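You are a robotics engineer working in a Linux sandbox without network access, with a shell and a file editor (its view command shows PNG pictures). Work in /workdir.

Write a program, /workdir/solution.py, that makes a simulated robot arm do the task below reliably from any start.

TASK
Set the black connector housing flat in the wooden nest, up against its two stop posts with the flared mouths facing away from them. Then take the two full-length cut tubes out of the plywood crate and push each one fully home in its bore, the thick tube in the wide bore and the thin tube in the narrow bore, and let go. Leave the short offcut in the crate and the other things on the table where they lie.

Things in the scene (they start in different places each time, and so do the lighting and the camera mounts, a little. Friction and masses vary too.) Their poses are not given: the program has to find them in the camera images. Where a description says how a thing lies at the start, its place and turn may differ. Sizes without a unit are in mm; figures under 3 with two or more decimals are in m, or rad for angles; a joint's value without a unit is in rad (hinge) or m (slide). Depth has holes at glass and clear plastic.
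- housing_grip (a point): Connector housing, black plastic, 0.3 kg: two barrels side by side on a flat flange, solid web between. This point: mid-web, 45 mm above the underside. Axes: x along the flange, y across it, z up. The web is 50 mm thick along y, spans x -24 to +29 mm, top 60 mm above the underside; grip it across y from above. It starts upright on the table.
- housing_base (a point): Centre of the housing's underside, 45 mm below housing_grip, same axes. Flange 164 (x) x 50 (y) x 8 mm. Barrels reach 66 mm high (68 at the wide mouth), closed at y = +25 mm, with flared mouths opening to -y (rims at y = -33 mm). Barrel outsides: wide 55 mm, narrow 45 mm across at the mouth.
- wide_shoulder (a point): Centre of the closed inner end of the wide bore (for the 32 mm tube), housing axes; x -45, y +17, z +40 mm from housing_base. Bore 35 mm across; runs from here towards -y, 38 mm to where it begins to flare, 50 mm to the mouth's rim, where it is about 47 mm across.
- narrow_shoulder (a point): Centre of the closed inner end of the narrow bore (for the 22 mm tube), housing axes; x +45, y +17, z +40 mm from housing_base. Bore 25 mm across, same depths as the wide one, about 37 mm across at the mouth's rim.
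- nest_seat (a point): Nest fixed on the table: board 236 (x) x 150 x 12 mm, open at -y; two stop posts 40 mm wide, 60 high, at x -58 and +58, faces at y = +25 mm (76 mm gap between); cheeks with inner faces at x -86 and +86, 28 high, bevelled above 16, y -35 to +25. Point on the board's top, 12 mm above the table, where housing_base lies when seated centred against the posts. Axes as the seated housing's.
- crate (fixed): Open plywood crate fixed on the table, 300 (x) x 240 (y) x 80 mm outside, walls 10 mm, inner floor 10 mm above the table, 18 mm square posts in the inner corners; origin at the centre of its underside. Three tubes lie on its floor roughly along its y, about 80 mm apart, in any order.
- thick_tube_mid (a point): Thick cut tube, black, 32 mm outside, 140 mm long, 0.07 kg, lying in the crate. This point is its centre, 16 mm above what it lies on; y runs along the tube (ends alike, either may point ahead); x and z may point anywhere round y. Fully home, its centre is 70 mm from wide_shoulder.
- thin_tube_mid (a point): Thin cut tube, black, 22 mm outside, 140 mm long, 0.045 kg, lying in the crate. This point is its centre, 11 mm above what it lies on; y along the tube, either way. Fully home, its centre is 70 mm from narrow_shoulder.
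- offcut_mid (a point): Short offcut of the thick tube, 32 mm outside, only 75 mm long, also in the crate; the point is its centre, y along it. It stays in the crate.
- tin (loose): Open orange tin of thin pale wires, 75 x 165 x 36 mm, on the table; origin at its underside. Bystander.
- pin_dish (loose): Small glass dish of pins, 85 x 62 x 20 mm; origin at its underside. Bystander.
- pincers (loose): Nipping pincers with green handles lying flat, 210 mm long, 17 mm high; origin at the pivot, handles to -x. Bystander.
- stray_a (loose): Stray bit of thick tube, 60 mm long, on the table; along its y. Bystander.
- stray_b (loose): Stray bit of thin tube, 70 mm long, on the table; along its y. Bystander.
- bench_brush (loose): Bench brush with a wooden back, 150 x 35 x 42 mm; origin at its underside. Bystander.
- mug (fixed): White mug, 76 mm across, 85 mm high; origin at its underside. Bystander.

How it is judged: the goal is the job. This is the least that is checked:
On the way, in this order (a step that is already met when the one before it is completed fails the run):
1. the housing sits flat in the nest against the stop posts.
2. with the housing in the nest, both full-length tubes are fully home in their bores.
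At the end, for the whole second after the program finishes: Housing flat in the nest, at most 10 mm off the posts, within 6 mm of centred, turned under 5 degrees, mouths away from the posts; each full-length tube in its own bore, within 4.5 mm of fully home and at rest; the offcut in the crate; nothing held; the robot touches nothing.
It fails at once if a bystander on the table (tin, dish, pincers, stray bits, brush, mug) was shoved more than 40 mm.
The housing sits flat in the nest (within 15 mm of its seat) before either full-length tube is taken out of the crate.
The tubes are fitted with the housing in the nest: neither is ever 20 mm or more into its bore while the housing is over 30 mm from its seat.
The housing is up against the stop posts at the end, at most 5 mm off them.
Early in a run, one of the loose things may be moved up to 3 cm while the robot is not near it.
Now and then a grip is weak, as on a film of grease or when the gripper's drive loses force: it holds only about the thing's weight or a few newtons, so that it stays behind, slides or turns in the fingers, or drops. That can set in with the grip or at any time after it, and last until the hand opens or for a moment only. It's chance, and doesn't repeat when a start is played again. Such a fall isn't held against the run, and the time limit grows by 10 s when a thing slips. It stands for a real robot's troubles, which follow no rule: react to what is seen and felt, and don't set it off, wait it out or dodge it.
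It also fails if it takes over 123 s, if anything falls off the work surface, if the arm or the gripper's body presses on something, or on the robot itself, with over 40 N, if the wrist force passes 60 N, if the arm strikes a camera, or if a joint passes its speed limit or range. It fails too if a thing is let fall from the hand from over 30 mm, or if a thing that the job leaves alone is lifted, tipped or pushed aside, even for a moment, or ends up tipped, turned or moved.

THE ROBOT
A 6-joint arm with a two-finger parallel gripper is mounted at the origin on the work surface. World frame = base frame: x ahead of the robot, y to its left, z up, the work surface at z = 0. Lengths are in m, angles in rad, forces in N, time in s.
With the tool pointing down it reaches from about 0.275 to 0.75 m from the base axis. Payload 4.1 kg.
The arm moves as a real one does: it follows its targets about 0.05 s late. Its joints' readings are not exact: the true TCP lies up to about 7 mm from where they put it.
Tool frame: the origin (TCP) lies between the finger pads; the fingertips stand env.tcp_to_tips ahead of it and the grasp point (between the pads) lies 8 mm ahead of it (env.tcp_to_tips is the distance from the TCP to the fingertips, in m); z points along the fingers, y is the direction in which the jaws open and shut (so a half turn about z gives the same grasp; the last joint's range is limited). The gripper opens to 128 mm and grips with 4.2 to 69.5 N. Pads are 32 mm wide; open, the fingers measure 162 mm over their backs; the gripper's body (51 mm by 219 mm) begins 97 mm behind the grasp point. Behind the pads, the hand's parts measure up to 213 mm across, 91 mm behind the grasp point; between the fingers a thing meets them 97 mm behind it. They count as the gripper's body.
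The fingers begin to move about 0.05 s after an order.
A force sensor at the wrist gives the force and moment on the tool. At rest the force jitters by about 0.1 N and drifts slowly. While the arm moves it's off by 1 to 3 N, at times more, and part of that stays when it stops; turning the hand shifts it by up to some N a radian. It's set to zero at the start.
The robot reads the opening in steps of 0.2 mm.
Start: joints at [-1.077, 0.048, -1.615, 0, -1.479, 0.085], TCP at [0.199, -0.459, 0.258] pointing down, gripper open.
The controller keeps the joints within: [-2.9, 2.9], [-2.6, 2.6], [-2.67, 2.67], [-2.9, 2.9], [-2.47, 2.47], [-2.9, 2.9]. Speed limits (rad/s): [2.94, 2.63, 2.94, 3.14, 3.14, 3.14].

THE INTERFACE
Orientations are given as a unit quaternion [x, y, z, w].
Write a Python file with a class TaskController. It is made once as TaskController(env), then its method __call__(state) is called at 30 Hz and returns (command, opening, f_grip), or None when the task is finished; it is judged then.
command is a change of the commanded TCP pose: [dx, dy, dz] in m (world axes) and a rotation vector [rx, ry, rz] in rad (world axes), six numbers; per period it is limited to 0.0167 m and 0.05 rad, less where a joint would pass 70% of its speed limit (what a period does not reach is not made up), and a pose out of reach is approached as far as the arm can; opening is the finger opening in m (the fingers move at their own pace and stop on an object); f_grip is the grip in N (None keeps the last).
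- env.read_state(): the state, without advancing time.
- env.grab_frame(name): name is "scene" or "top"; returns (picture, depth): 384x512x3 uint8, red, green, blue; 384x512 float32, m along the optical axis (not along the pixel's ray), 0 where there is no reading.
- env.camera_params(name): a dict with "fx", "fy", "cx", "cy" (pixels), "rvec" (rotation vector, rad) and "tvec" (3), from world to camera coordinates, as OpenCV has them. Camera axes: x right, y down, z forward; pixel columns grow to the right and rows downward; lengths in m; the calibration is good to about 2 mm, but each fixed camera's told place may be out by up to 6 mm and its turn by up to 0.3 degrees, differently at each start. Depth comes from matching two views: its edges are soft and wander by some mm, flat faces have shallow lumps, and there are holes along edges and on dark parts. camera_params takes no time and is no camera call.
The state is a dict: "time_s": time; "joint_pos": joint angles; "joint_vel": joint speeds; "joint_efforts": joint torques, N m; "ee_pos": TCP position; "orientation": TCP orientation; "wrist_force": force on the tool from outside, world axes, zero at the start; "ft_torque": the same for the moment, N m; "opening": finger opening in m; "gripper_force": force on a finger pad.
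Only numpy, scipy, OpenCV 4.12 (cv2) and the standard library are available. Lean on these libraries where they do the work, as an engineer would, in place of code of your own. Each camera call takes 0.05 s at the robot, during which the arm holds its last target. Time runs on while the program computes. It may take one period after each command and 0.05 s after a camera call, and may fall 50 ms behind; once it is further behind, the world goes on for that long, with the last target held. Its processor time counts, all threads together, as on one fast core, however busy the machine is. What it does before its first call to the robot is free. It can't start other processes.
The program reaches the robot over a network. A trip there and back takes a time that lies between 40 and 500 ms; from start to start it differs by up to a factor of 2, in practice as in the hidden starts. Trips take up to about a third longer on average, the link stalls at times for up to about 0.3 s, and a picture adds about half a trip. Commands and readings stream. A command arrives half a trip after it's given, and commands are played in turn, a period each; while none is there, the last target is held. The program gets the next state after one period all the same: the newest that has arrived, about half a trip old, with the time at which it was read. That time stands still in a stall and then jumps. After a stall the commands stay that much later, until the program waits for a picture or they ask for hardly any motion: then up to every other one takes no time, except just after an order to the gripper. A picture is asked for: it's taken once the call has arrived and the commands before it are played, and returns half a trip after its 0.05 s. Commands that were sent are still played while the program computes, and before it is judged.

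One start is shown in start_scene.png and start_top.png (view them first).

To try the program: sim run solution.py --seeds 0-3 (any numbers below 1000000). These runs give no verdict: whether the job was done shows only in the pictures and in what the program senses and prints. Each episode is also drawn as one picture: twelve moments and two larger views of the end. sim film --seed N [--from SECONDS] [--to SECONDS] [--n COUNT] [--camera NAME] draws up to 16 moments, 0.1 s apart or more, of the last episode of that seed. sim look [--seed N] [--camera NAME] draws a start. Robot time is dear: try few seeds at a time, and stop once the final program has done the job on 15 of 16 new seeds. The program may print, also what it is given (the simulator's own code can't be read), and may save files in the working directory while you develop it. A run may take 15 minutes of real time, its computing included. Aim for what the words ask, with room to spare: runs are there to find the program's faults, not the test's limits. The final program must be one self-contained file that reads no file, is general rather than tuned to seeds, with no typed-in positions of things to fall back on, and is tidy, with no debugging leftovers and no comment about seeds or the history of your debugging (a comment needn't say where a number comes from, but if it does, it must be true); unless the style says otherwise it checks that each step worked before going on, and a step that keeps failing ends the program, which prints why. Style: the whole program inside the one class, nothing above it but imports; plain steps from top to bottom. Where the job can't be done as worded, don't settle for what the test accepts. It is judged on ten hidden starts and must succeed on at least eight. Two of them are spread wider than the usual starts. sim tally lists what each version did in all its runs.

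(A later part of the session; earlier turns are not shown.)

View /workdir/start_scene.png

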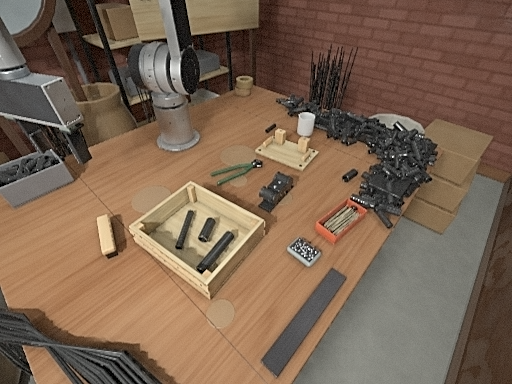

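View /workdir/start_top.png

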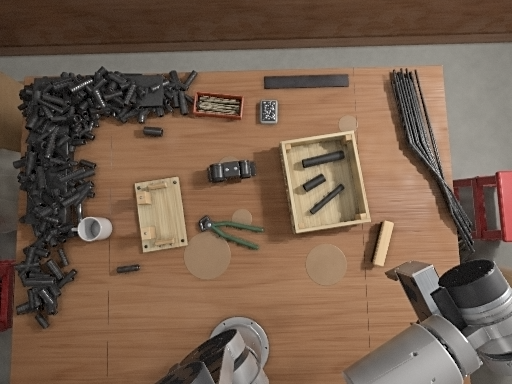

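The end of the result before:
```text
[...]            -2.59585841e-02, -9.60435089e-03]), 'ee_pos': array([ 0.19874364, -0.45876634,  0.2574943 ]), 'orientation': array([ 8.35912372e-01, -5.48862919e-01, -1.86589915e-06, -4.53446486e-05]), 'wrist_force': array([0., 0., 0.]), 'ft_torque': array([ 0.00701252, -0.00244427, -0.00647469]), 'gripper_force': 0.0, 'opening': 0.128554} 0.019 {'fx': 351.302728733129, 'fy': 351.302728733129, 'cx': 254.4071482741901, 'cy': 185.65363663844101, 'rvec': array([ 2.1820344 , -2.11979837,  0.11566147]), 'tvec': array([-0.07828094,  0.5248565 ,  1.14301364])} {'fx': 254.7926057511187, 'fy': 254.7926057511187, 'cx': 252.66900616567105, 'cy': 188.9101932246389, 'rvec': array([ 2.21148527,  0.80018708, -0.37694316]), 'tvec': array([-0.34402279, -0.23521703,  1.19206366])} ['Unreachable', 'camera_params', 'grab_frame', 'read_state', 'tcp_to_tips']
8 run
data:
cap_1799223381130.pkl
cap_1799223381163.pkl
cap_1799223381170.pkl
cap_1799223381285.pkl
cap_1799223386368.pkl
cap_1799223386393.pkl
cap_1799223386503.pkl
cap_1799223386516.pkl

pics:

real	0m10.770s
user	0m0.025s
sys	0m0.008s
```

```bash
cd /workdir; cat > v1.py <<'E'
import numpy as np,pickle,glob,cv2
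from scipy.spatial.transform import Rotation as R
def cloud(dep,p):
    v,u=np.mgrid[:384,:512]
    P=np.stack([(u-p['cx'])/p['fx']*dep,(v-p['cy'])/p['fy']*dep,dep],-1)
    Rm=R.from_rotvec(p['rvec']).as_matrix()
    return (P-p['tvec'])@Rm
fs=sorted(glob.glob('data/cap_*'))
if __name__=='__main__':
  ims=[]
  for f in fs:
    d=pickle.load(open(f,'rb'))
    for n in('top','scene'):
        p=d[n+'_p'];print(n,-R.from_rotvec(p['rvec']).as_matrix().T@p['tvec'],end=' ')
    print()
    ims.append(d['top'][0][0][:,:,::-1])
  cv2.imwrite('pics/a.png',np.vstack([np.hstack(ims[i:i+3]+[ims[0]*0]*(3-len(ims[i:i+3]))) for i in (0,3,6)]))
  d=pickle.load(open(fs[0],'rb'))
  rows=[]
  for n,sl in (('top',np.s_[90:290,110:400]),('scene',np.s_[110:310,90:380])):
    im,dep=d[n][0];P=cloud(dep,d[n+'_p'])
    h=cv2.applyColorMap(np.clip((P[...,2]+.01)/.1*255,0,255).astype('u1'),cv2.COLORMAP_TURBO);h[dep==0]=0
    rows.append(np.hstack([cv2.resize(a[sl],None,fx=3,fy=3,interpolation=cv2.INTER_NEAREST) for a in (im[:,:,::-1],h)]))
    dd=dep-d[n][1][1];m=(dep>0)&(d[n][1][1]>0);print(np.percentile(abs(dd[m]),[50,90]))
  cv2.imwrite('pics/b.png',np.vstack(rows))
E
python3 v1.py
```

View /workdir/pics/a.png

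View /workdir/pics/b.png

```text
top [ 0.39663423 -0.09065169  1.19027747] scene [ 0.93845627 -0.53533629  0.65247074] 
top [ 0.39881529 -0.06199302  1.18903135] scene [ 0.95008602 -0.54082626  0.65838278] 
top [ 0.42553938 -0.09416686  1.22318743] scene [ 0.95546351 -0.53554639  0.65315202] 
top [ 0.39945573 -0.08266899  1.20714364] scene [ 0.96593518 -0.56157432  0.65794473] 
top [ 0.38367772 -0.0827889   1.19750567] scene [ 0.94109639 -0.55512363  0.63314282] 
top [ 0.39446505 -0.0780409   1.18721953] scene [ 0.96799066 -0.53361403  0.66290649] 
top [ 0.41550489 -0.09116851  1.21281653] scene [ 0.97896318 -0.54489694  0.64743984] 
top [ 0.40265469 -0.08294037  1.22050102] scene [ 0.97810844 -0.54038633  0.65452303] 
[0.00291944 0.00923629]
[0.00252116 0.01050482]
```

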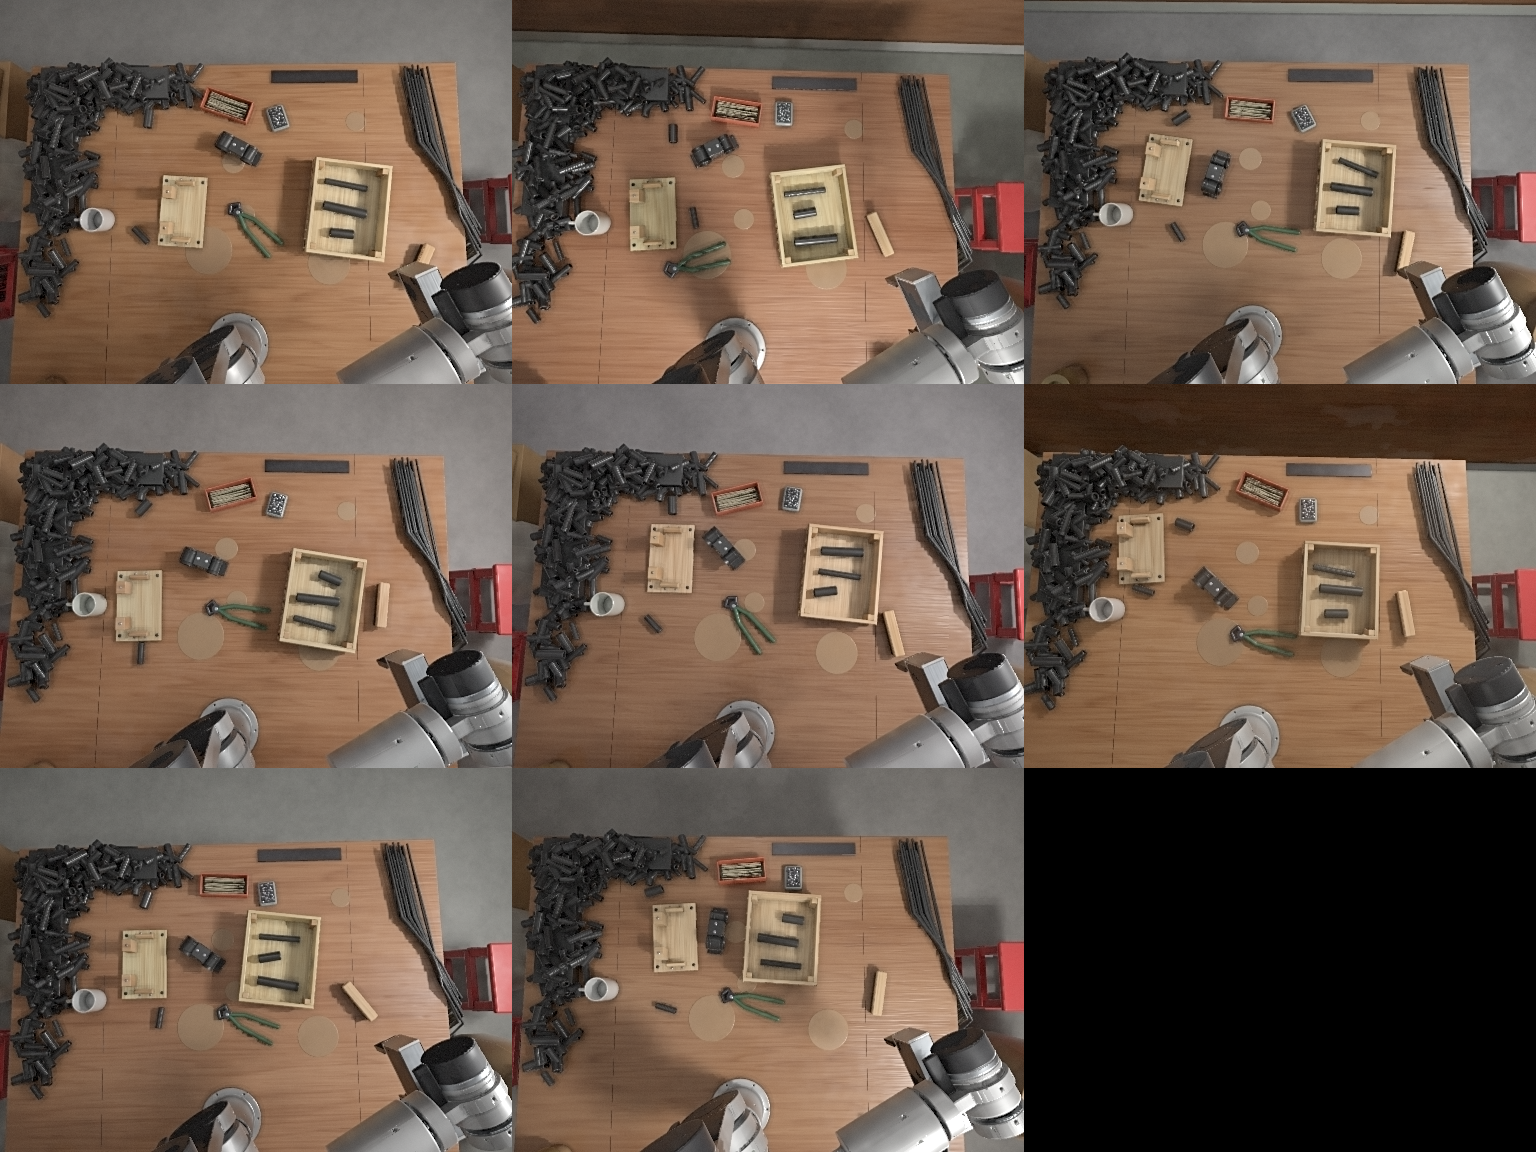

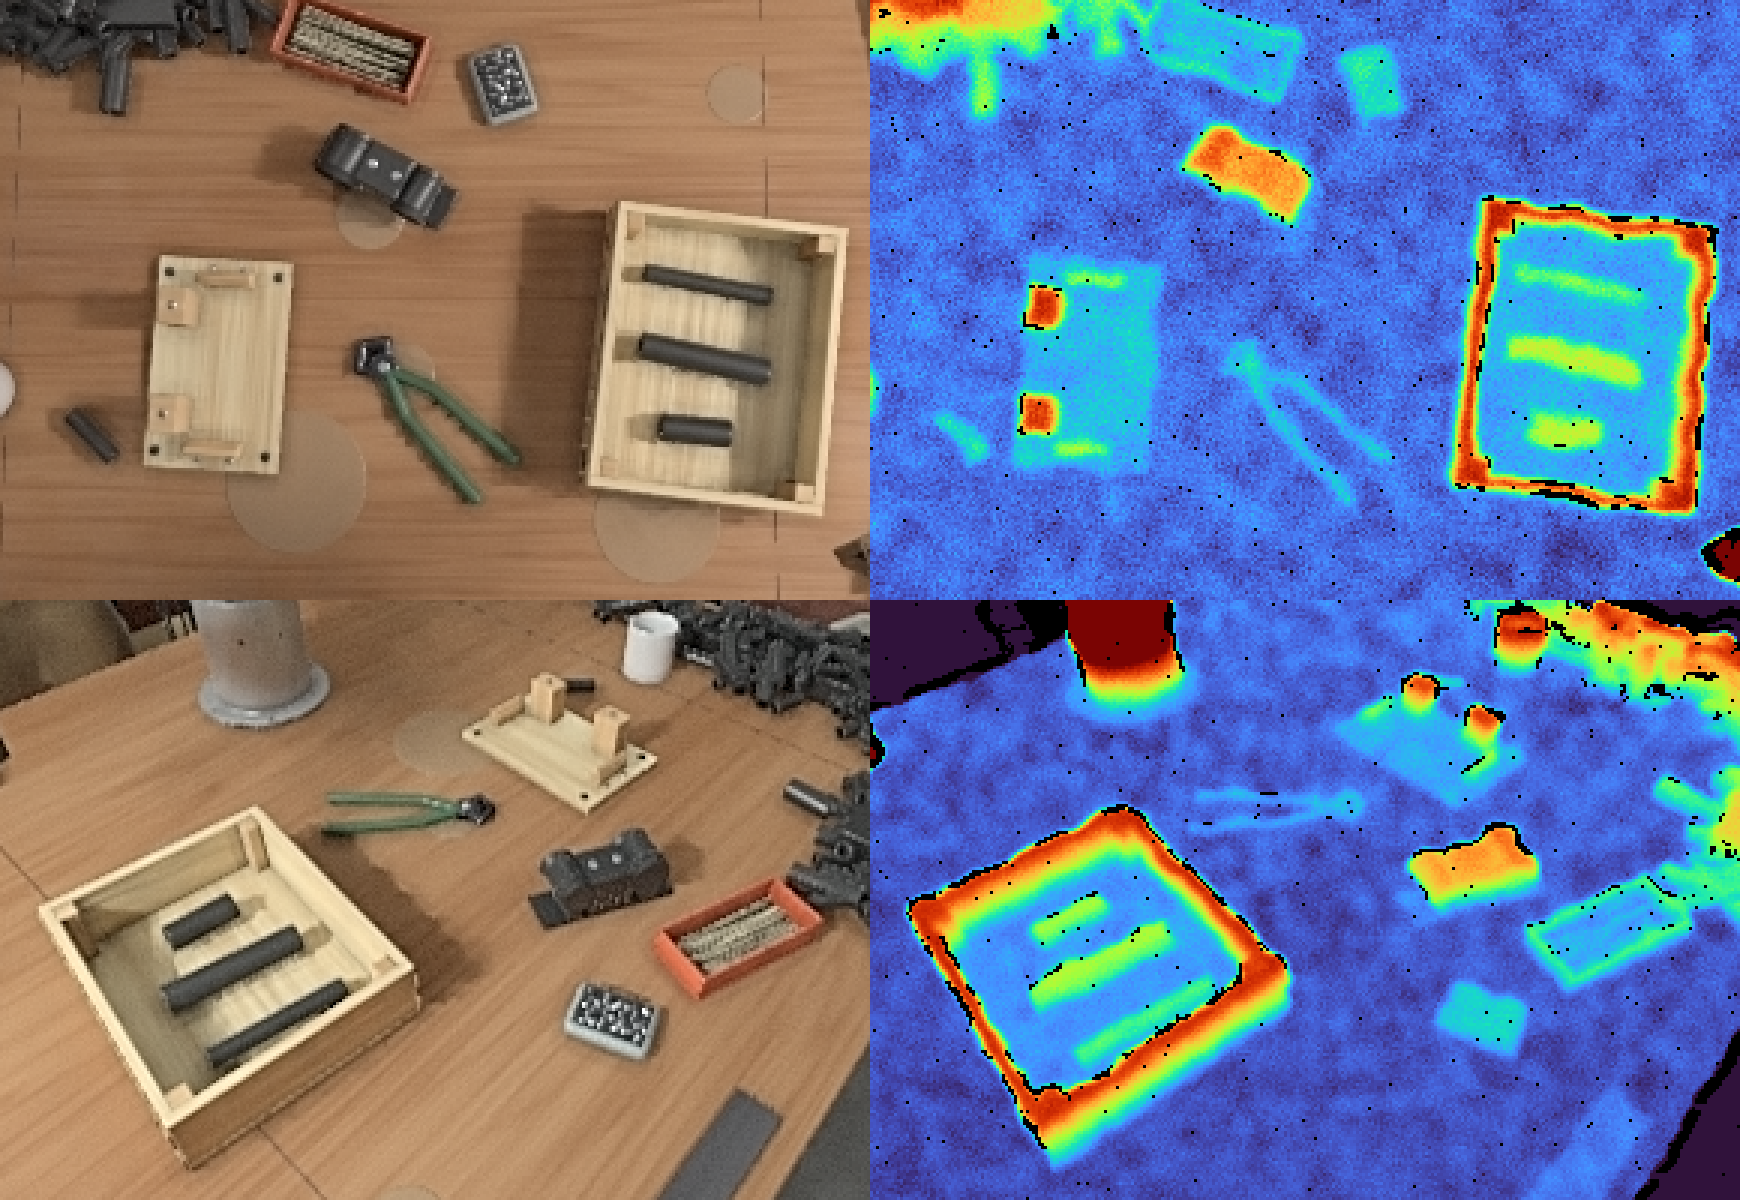

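```bash
cd /workdir; cat > v2.py <<'E'
from v1 import *
def proj(P,p):
    c=np.asarray(P)@R.from_rotvec(p['rvec']).as_matrix().T+p['tvec']
    return np.stack([c[...,0]/c[...,2]*p['fx']+p['cx'],c[...,1]/c[...,2]*p['fy']+p['cy']],-1)
H=[(238,150),(202,152),(192,174),(204,177),(212,165),(193,205),(202,185),(205,162)]
N=[(183,212),(141,214),(141,170),(139,222),(158,175),(117,165),(144,196),(163,169)]
if __name__=='__main__':
 for L,nm,w,z in((H,'a',36,.04),(N,'b',48,.02)):
  cols=[]
  for f,(u,v) in zip(fs,L):
    d=pickle.load(open(f,'rb'))
    P=cloud(d['top'][0][1],d['top_p']);c=np.median(P[v-2:v+3,u-2:u+3].reshape(-1,3),0);c[2]=z
    col=[]
    for n in('top','scene'):
        uu,vv=proj(c,d[n+'_p']).astype(int)
        im=(d[n][0][0].astype(float)+d[n][1][0])/2
        im=(255*(im/255)**(.7 if nm=='a' else 1)).astype('u1')
        col.append(cv2.resize(im[vv-w:vv+w,uu-w:uu+w,::-1],(432,432),interpolation=cv2.INTER_CUBIC))
    cols.append(np.vstack(col))
  cv2.imwrite('pics/%s.png'%nm,np.vstack([np.hstack(cols[:4]),np.hstack(cols[4:])]))
E
python3 v2.py
```

View /workdir/pics/a.png

View /workdir/pics/b.png

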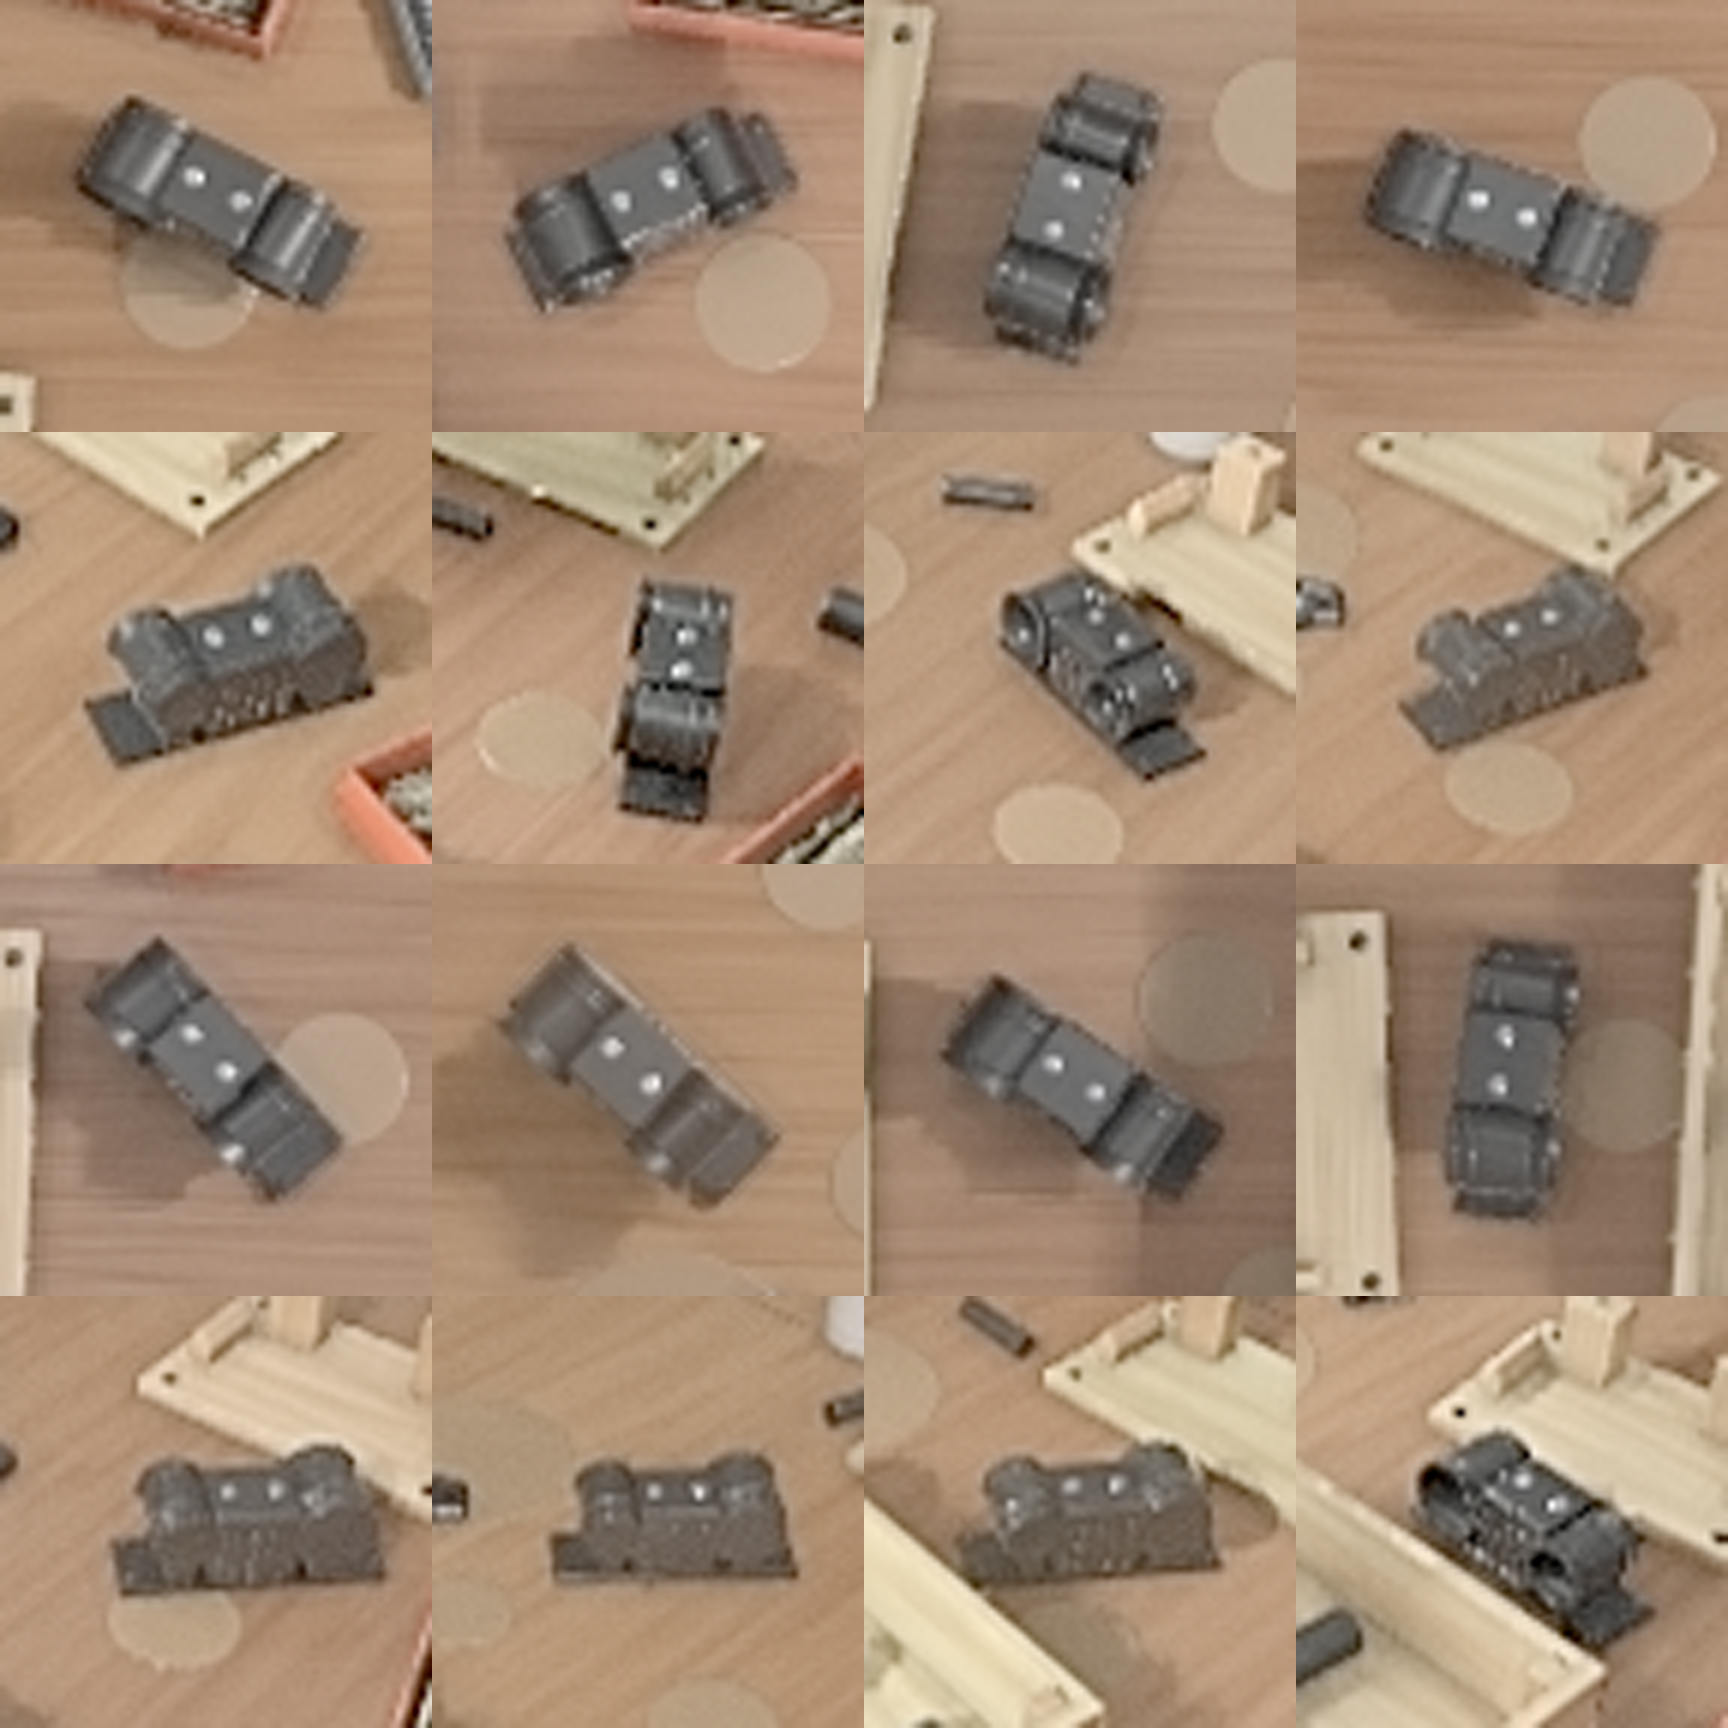

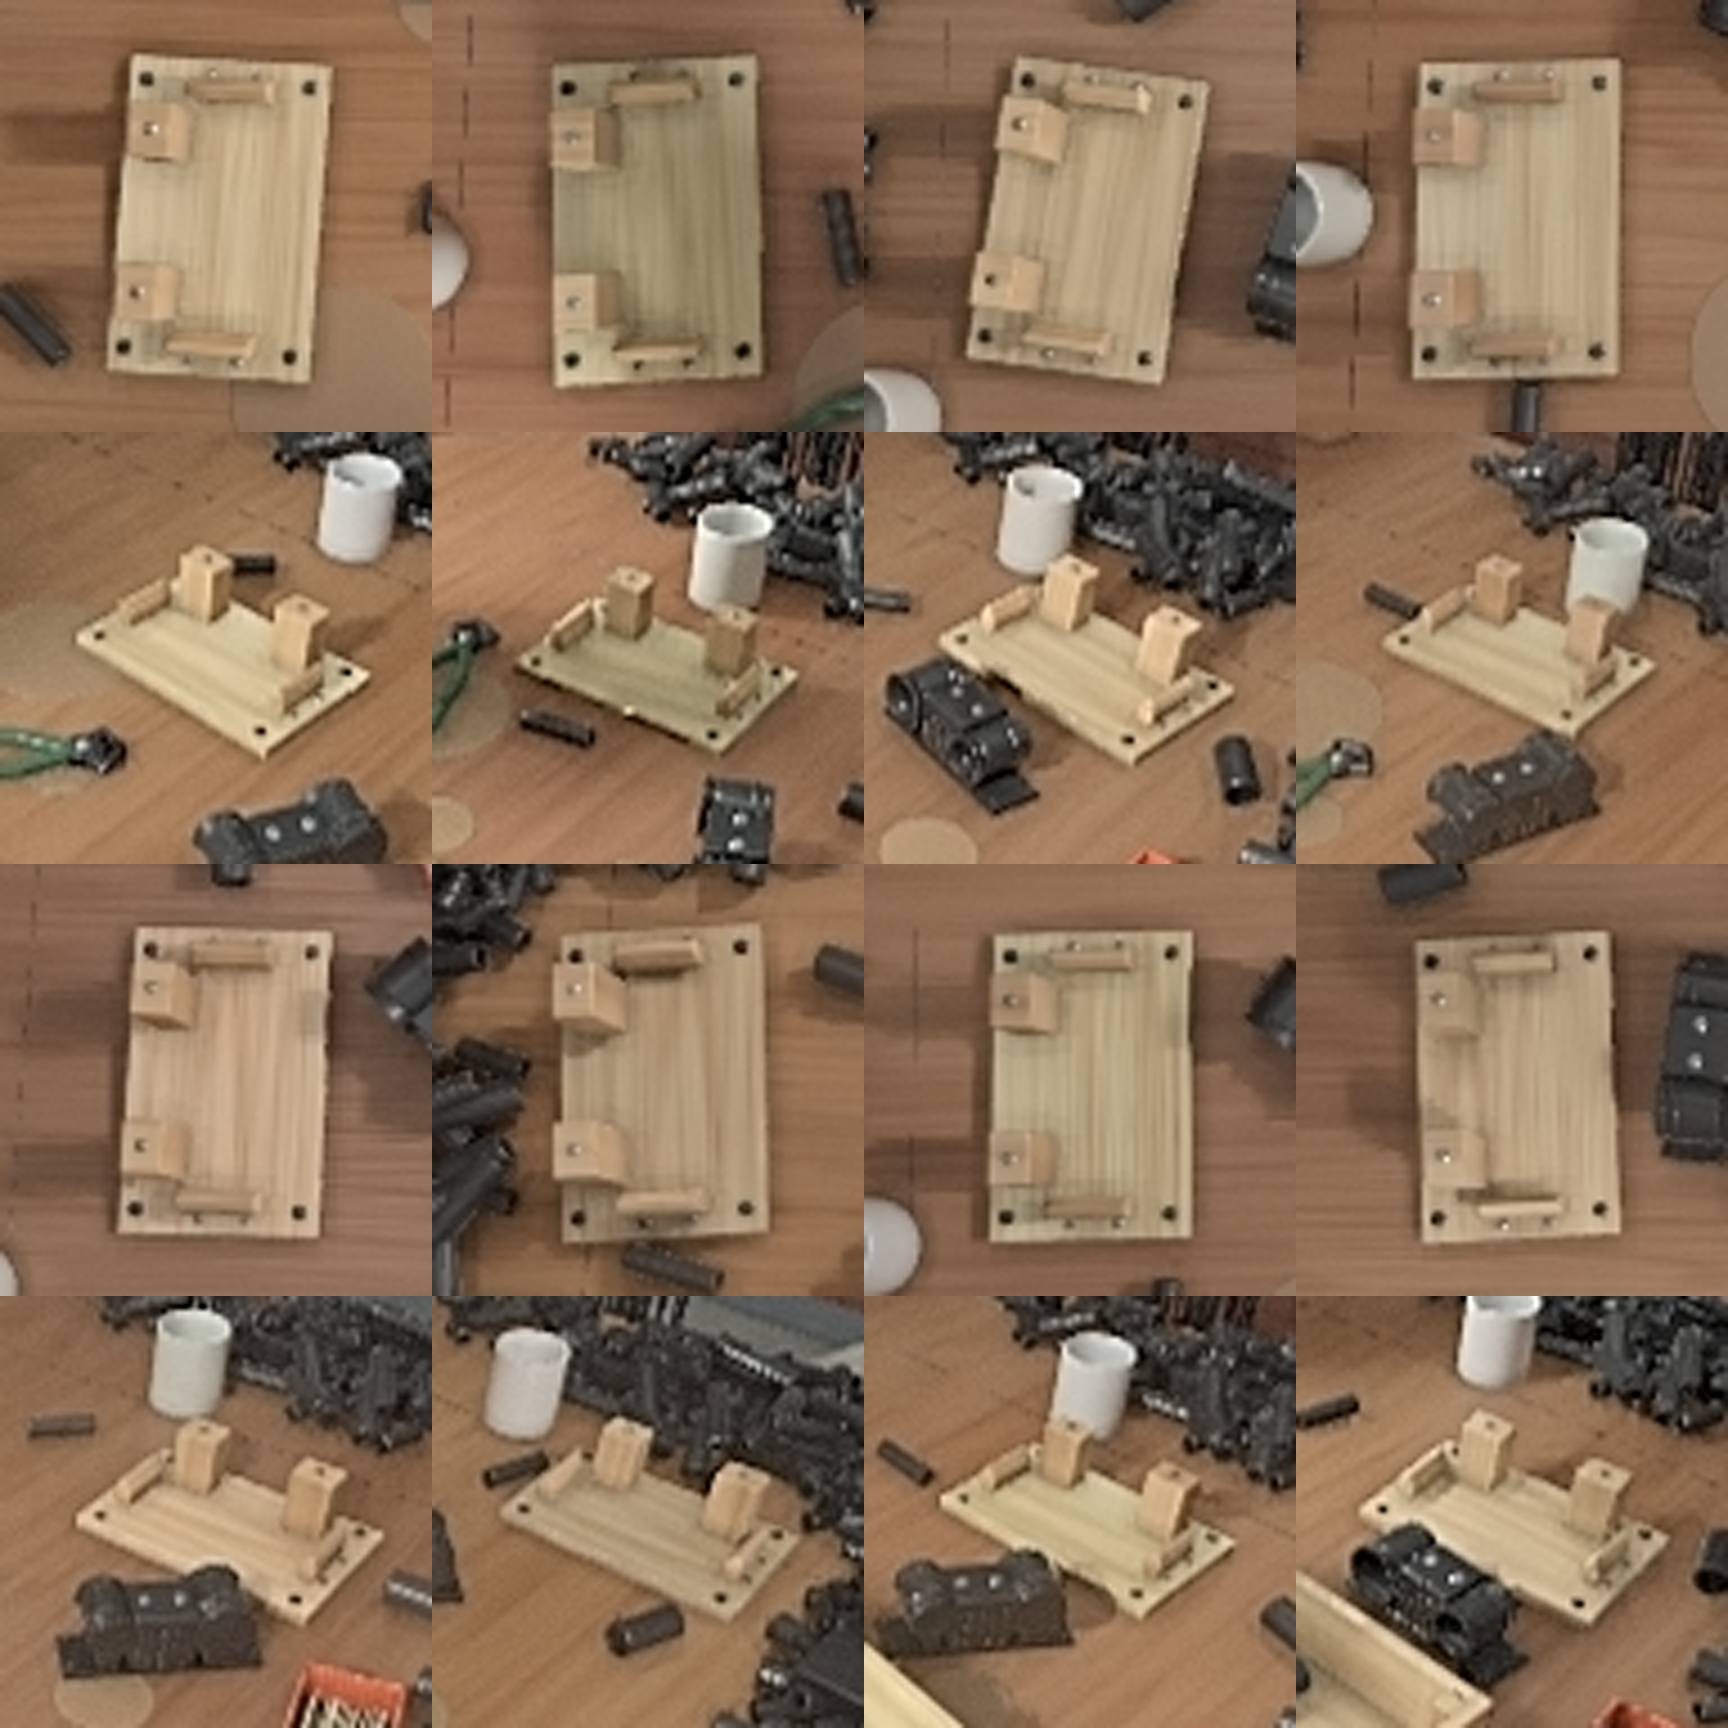

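```bash
cd /workdir; cat > v3.py <<'E'
from v2 import *
from scipy import ndimage as ndi
from scipy.optimize import least_squares
def level(dep,p):
    P=cloud(dep,p)[::3,::3].reshape(-1,3)
    P=P[(P[:,0]>.15)&(P[:,0]<.75)&(abs(P[:,1])<.5)&(abs(P[:,2])<.02)]
    A=np.c_[P[:,:2]-[.45,0],np.ones(len(P))];k=np.ones(len(P),bool)
    for t in(.008,.005,.004,.004):
        c=np.linalg.lstsq(A[k],P[k,2],rcond=None)[0];k=abs(A@c-P[:,2])<t
    Rm=R.from_rotvec(p['rvec']).as_matrix();C=-Rm.T@p['tvec']
    dR=R.from_rotvec([-c[1],c[0],0]).as_matrix()
    Rn=Rm@dR.T
    Q=(P[k]-C)@dR.T+C
    C[2]-=Q[:,2].mean()
    return dict(p,rvec=R.from_matrix(Rn).as_rotvec(),tvec=-Rn@C),c,Q[:,2].std()
def back(uv,z,p):
    Rm=R.from_rotvec(p['rvec']).as_matrix();C=-Rm.T@p['tvec']
    r=np.array([(uv[0]-p['cx'])/p['fx'],(uv[1]-p['cy'])/p['fy'],1])@Rm
    return C+r*(z-C[2])/r[2]
if __name__=='__main__':
 acc=[];acch=[]
 for f,(u,v) in zip(fs,N):
    d=pickle.load(open(f,'rb'))
    im,dep=d['top'][0]
    p,c,sd=level(dep,d['top_p']);p2,c2,sd2=level(d['scene'][0][1],d['scene_p'])
    g=im.mean(2).astype('f4');bh=cv2.morphologyEx(g,cv2.MORPH_CLOSE,np.ones((7,7)));b=(bh-g)/bh
    S=[]
    for du,dv in((-18,-30),(18,-30),(18,30),(-18,30)):
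        w=cv2.GaussianBlur(b,(0,0),1)[v+dv-6:v+dv+7,u+du-6:u+du+7];j,i=np.unravel_index(w.argmax(),w.shape);j+=v+dv-6;i+=u+du-6
        w=np.clip(b[j-2:j+3,i-2:i+3]-.15,0,1);cj,ci=ndi.center_of_mass(w)
        S.append(back((i-2+ci,j-2+cj),.013,p))
    S=np.array(S);ex=S[0]+S[1]-S[2]-S[3];yaw=np.arctan2(ex[1],ex[0]);c0=S.mean(0)
    Rz=R.from_euler('z',yaw).as_matrix()
    print(np.round(c*1e3,1),np.round(c2*1e3,1),round(sd*1e3,1),np.round(c0,3),round(np.degrees(yaw),1),np.round(((S-c0)@Rz)[:,:2].ravel()*1e3,1))
    X,Y=np.meshgrid(np.arange(-140,140,.5),np.arange(100,-100,-.5))
    out=[]
    for z in(.012,.072):
        W=np.stack([X/1e3,Y/1e3,0*X],-1)@Rz.T+[c0[0],c0[1],z];uv=proj(W,p).astype('f4')
        out.append(cv2.remap(im,uv[...,0],uv[...,1],cv2.INTER_CUBIC)[:,:,::-1])
    acc.append(np.hstack(out))
 A=np.mean(acc,0).astype('u1')
 for k in range(-100,101,20):
    cv2.line(A,(0,200-2*k),(8,200-2*k),(255,255,255));cv2.line(A,(835,200-2*k),(845,200-2*k),(255,0,0));cv2.line(A,(275,200-2*k),(285,200-2*k),(255,0,0))
 cv2.imwrite('pics/a.png',cv2.resize(A,None,fx=1.5,fy=1.5))
E
python3 v3.py
```

View /workdir/pics/a.png

```text
[1.3 1.4 3.2] [-2.9  4.4  0.6] 2.0 [0.432 0.188 0.013] -3.2 [ 100.1   61.8  100.1  -61.8 -100.1  -62.1 -100.1   62.1]
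[  0.4   3.8 -12.3] [-0.3  3.5 -2.9] 2.1 [0.43  0.286 0.013] 4.0 [ 100.8   62.3  100.8  -62.3 -101.   -62.4 -100.7   62.4]
[-0.3 -6.   4.5] [ 0.2 -0.5  0.8] 2.1 [0.556 0.315 0.013] -7.3 [ 99.1  61.6 100.4 -61.6 -99.6 -61.8 -99.9  61.8]
[-2.4 -0.6  3.9] [-3.4  4.4  7.2] 2.0 [0.405 0.311 0.013] 1.7 [  99.8   62.   100.1  -62.  -100.   -62.   -99.9   62. ]
[ 5.1 -1.8 -0.5] [-3.6  2.4 -0.7] 2.1 [0.556 0.27  0.013] 0.4 [ 99.3  62.1 100.3 -62.1 -99.9 -61.9 -99.7  61.9]
[ 2.9 -2.5 -5.7] [-0.3  2.5  6.5] 2.0 [0.603 0.383 0.013] 4.6 [ 100.4   62.4  100.3  -62.4 -100.4  -62.2 -100.3   62.2]
[ 0.7  0.6 -6.7] [-4.9 -0.3  6.3] 2.1 [0.518 0.291 0.013] -0.4 [  99.8   62.   100.4  -62.  -100.   -62.2 -100.2   62.2]
[ 1.   0.4 -1.3] [-2.8 -1.2  0.7] 2.1 [0.579 0.228 0.013] 2.8 [ 99.6  61.5  99.8 -61.5 -99.5 -62.  -99.8  62. ]
```

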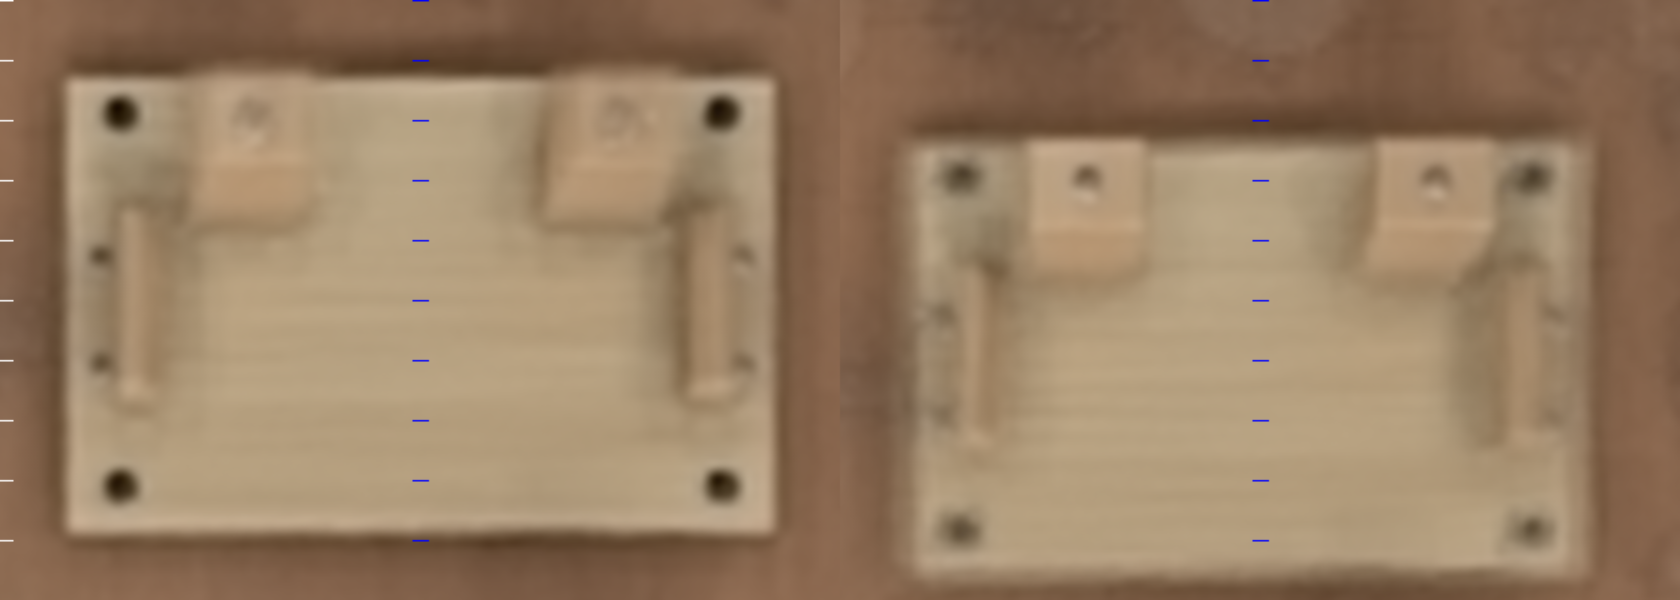

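```bash
cd /workdir; cat > exp1.py <<'E'
import numpy as np, pickle, time, cv2
from scipy.spatial.transform import Rotation as R
class TaskController:
    def __init__(s, env):
        s.env=env; s.g=None; s.open=.128; s.grip=40; s.log=[]; s.ims=[]
    def __call__(s, st):
        s.st=st
        if s.g is None:
            s.pos=st['ee_pos'].copy(); s.rot=R.from_quat(st['orientation']); s.g=s.run()
        c=next(s.g,None)
        s.log.append((st,s.pos.copy(),s.tag))
        if c is None: pickle.dump((s.log,s.ims),open('data/exp1.pkl','wb'))
        return c
    def step(s,p,r=None):
        r=s.rot if r is None else r
        c=np.r_[p-s.pos,(r*s.rot.inv()).as_rotvec()]; s.pos=np.array(p); s.rot=r
        yield c,s.open,s.grip
    def move(s,p,yaw=None,v=.35):
        p=np.array(p);p0=s.pos.copy();r0=s.rot
        r=r0 if yaw is None else R.from_euler('xz',[np.pi,yaw]);w=(r*r0.inv()).as_rotvec()
        n=int(max(np.linalg.norm(p-p0)/v*1.57,np.linalg.norm(w)/1.3*1.57,.3)*30)+1
        for i in range(1,n+1):
            a=.5-.5*np.cos(np.pi*i/n); yield from s.step(p0+a*(p-p0),R.from_rotvec(a*w)*r0)
    def wait(s,t):
        for i in range(int(t*30)): yield from s.step(s.pos)
    def snap(s):
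        s.ims.append({n:(s.env.grab_frame(n),s.env.camera_params(n)) for n in('top','scene')}|{'st':s.env.read_state()})
    def touch(s,d,dist,F=10):
        d=np.array(d,float);yield from s.wait(.6);f0=s.st['wrist_force'].copy();p0=s.pos.copy()
        while (s.pos-p0)@d<dist and -(s.st['wrist_force']-f0)@d<F:
            yield from s.step(s.pos+d*.004/30)
        yield from s.wait(.6)
        yield from s.move(s.pos-d*.005)
    def run(s):
        s.tag='go'
        c=np.array([.432,.188,0]);Rz=R.from_euler('z',-3.2,degrees=True);yaw=np.radians(-3.2)
        s.open=0
        yield from s.move(c+[0,0,.15],yaw)
        yield from s.move(c+Rz.apply([0,.04,.05]))
        s.snap()
        s.tag='z'; yield from s.touch([0,0,-1],.04)
        yield from s.move(c+Rz.apply([.01,.04,.05]))
        s.tag='x'; yield from s.touch(Rz.apply([1,0,0]),.04)
        s.tag='go'
        yield from s.move(c+Rz.apply([0,0,.06]))
        yield from s.move(c+Rz.apply([.055,-.01,.06]))
        s.tag='y'; yield from s.touch(Rz.apply([0,1,0]),.04)
        s.tag='go'
        s.open=.032
        yield from s.move(c+Rz.apply([-.045,-.13,.06]),yaw-np.pi/2)
        s.snap()
        s.open=.128
        yield from s.move([.2,-.1,.25]*np.array([2,1,1]),yaw+.9-np.pi/2)
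        s.snap()
E
python3 -c "
import pickle,glob
for f in sorted(glob.glob('data/cap*')): print(pickle.load(open(f,'rb'))['top_p']['tvec'])"
```

```text
[-0.05495132  0.51679207  1.14551438]
[-0.09809641  0.52489019  1.13646808]
[-0.09420648  0.50314436  1.19336061]
[-0.08658967  0.52391741  1.15827785]
[-0.07828094  0.5248565   1.14301364]
[-0.10092427  0.53647484  1.12835824]
[-0.07600968  0.54249807  1.16266862]
[-0.08727575  0.51851457  1.17565225]
```

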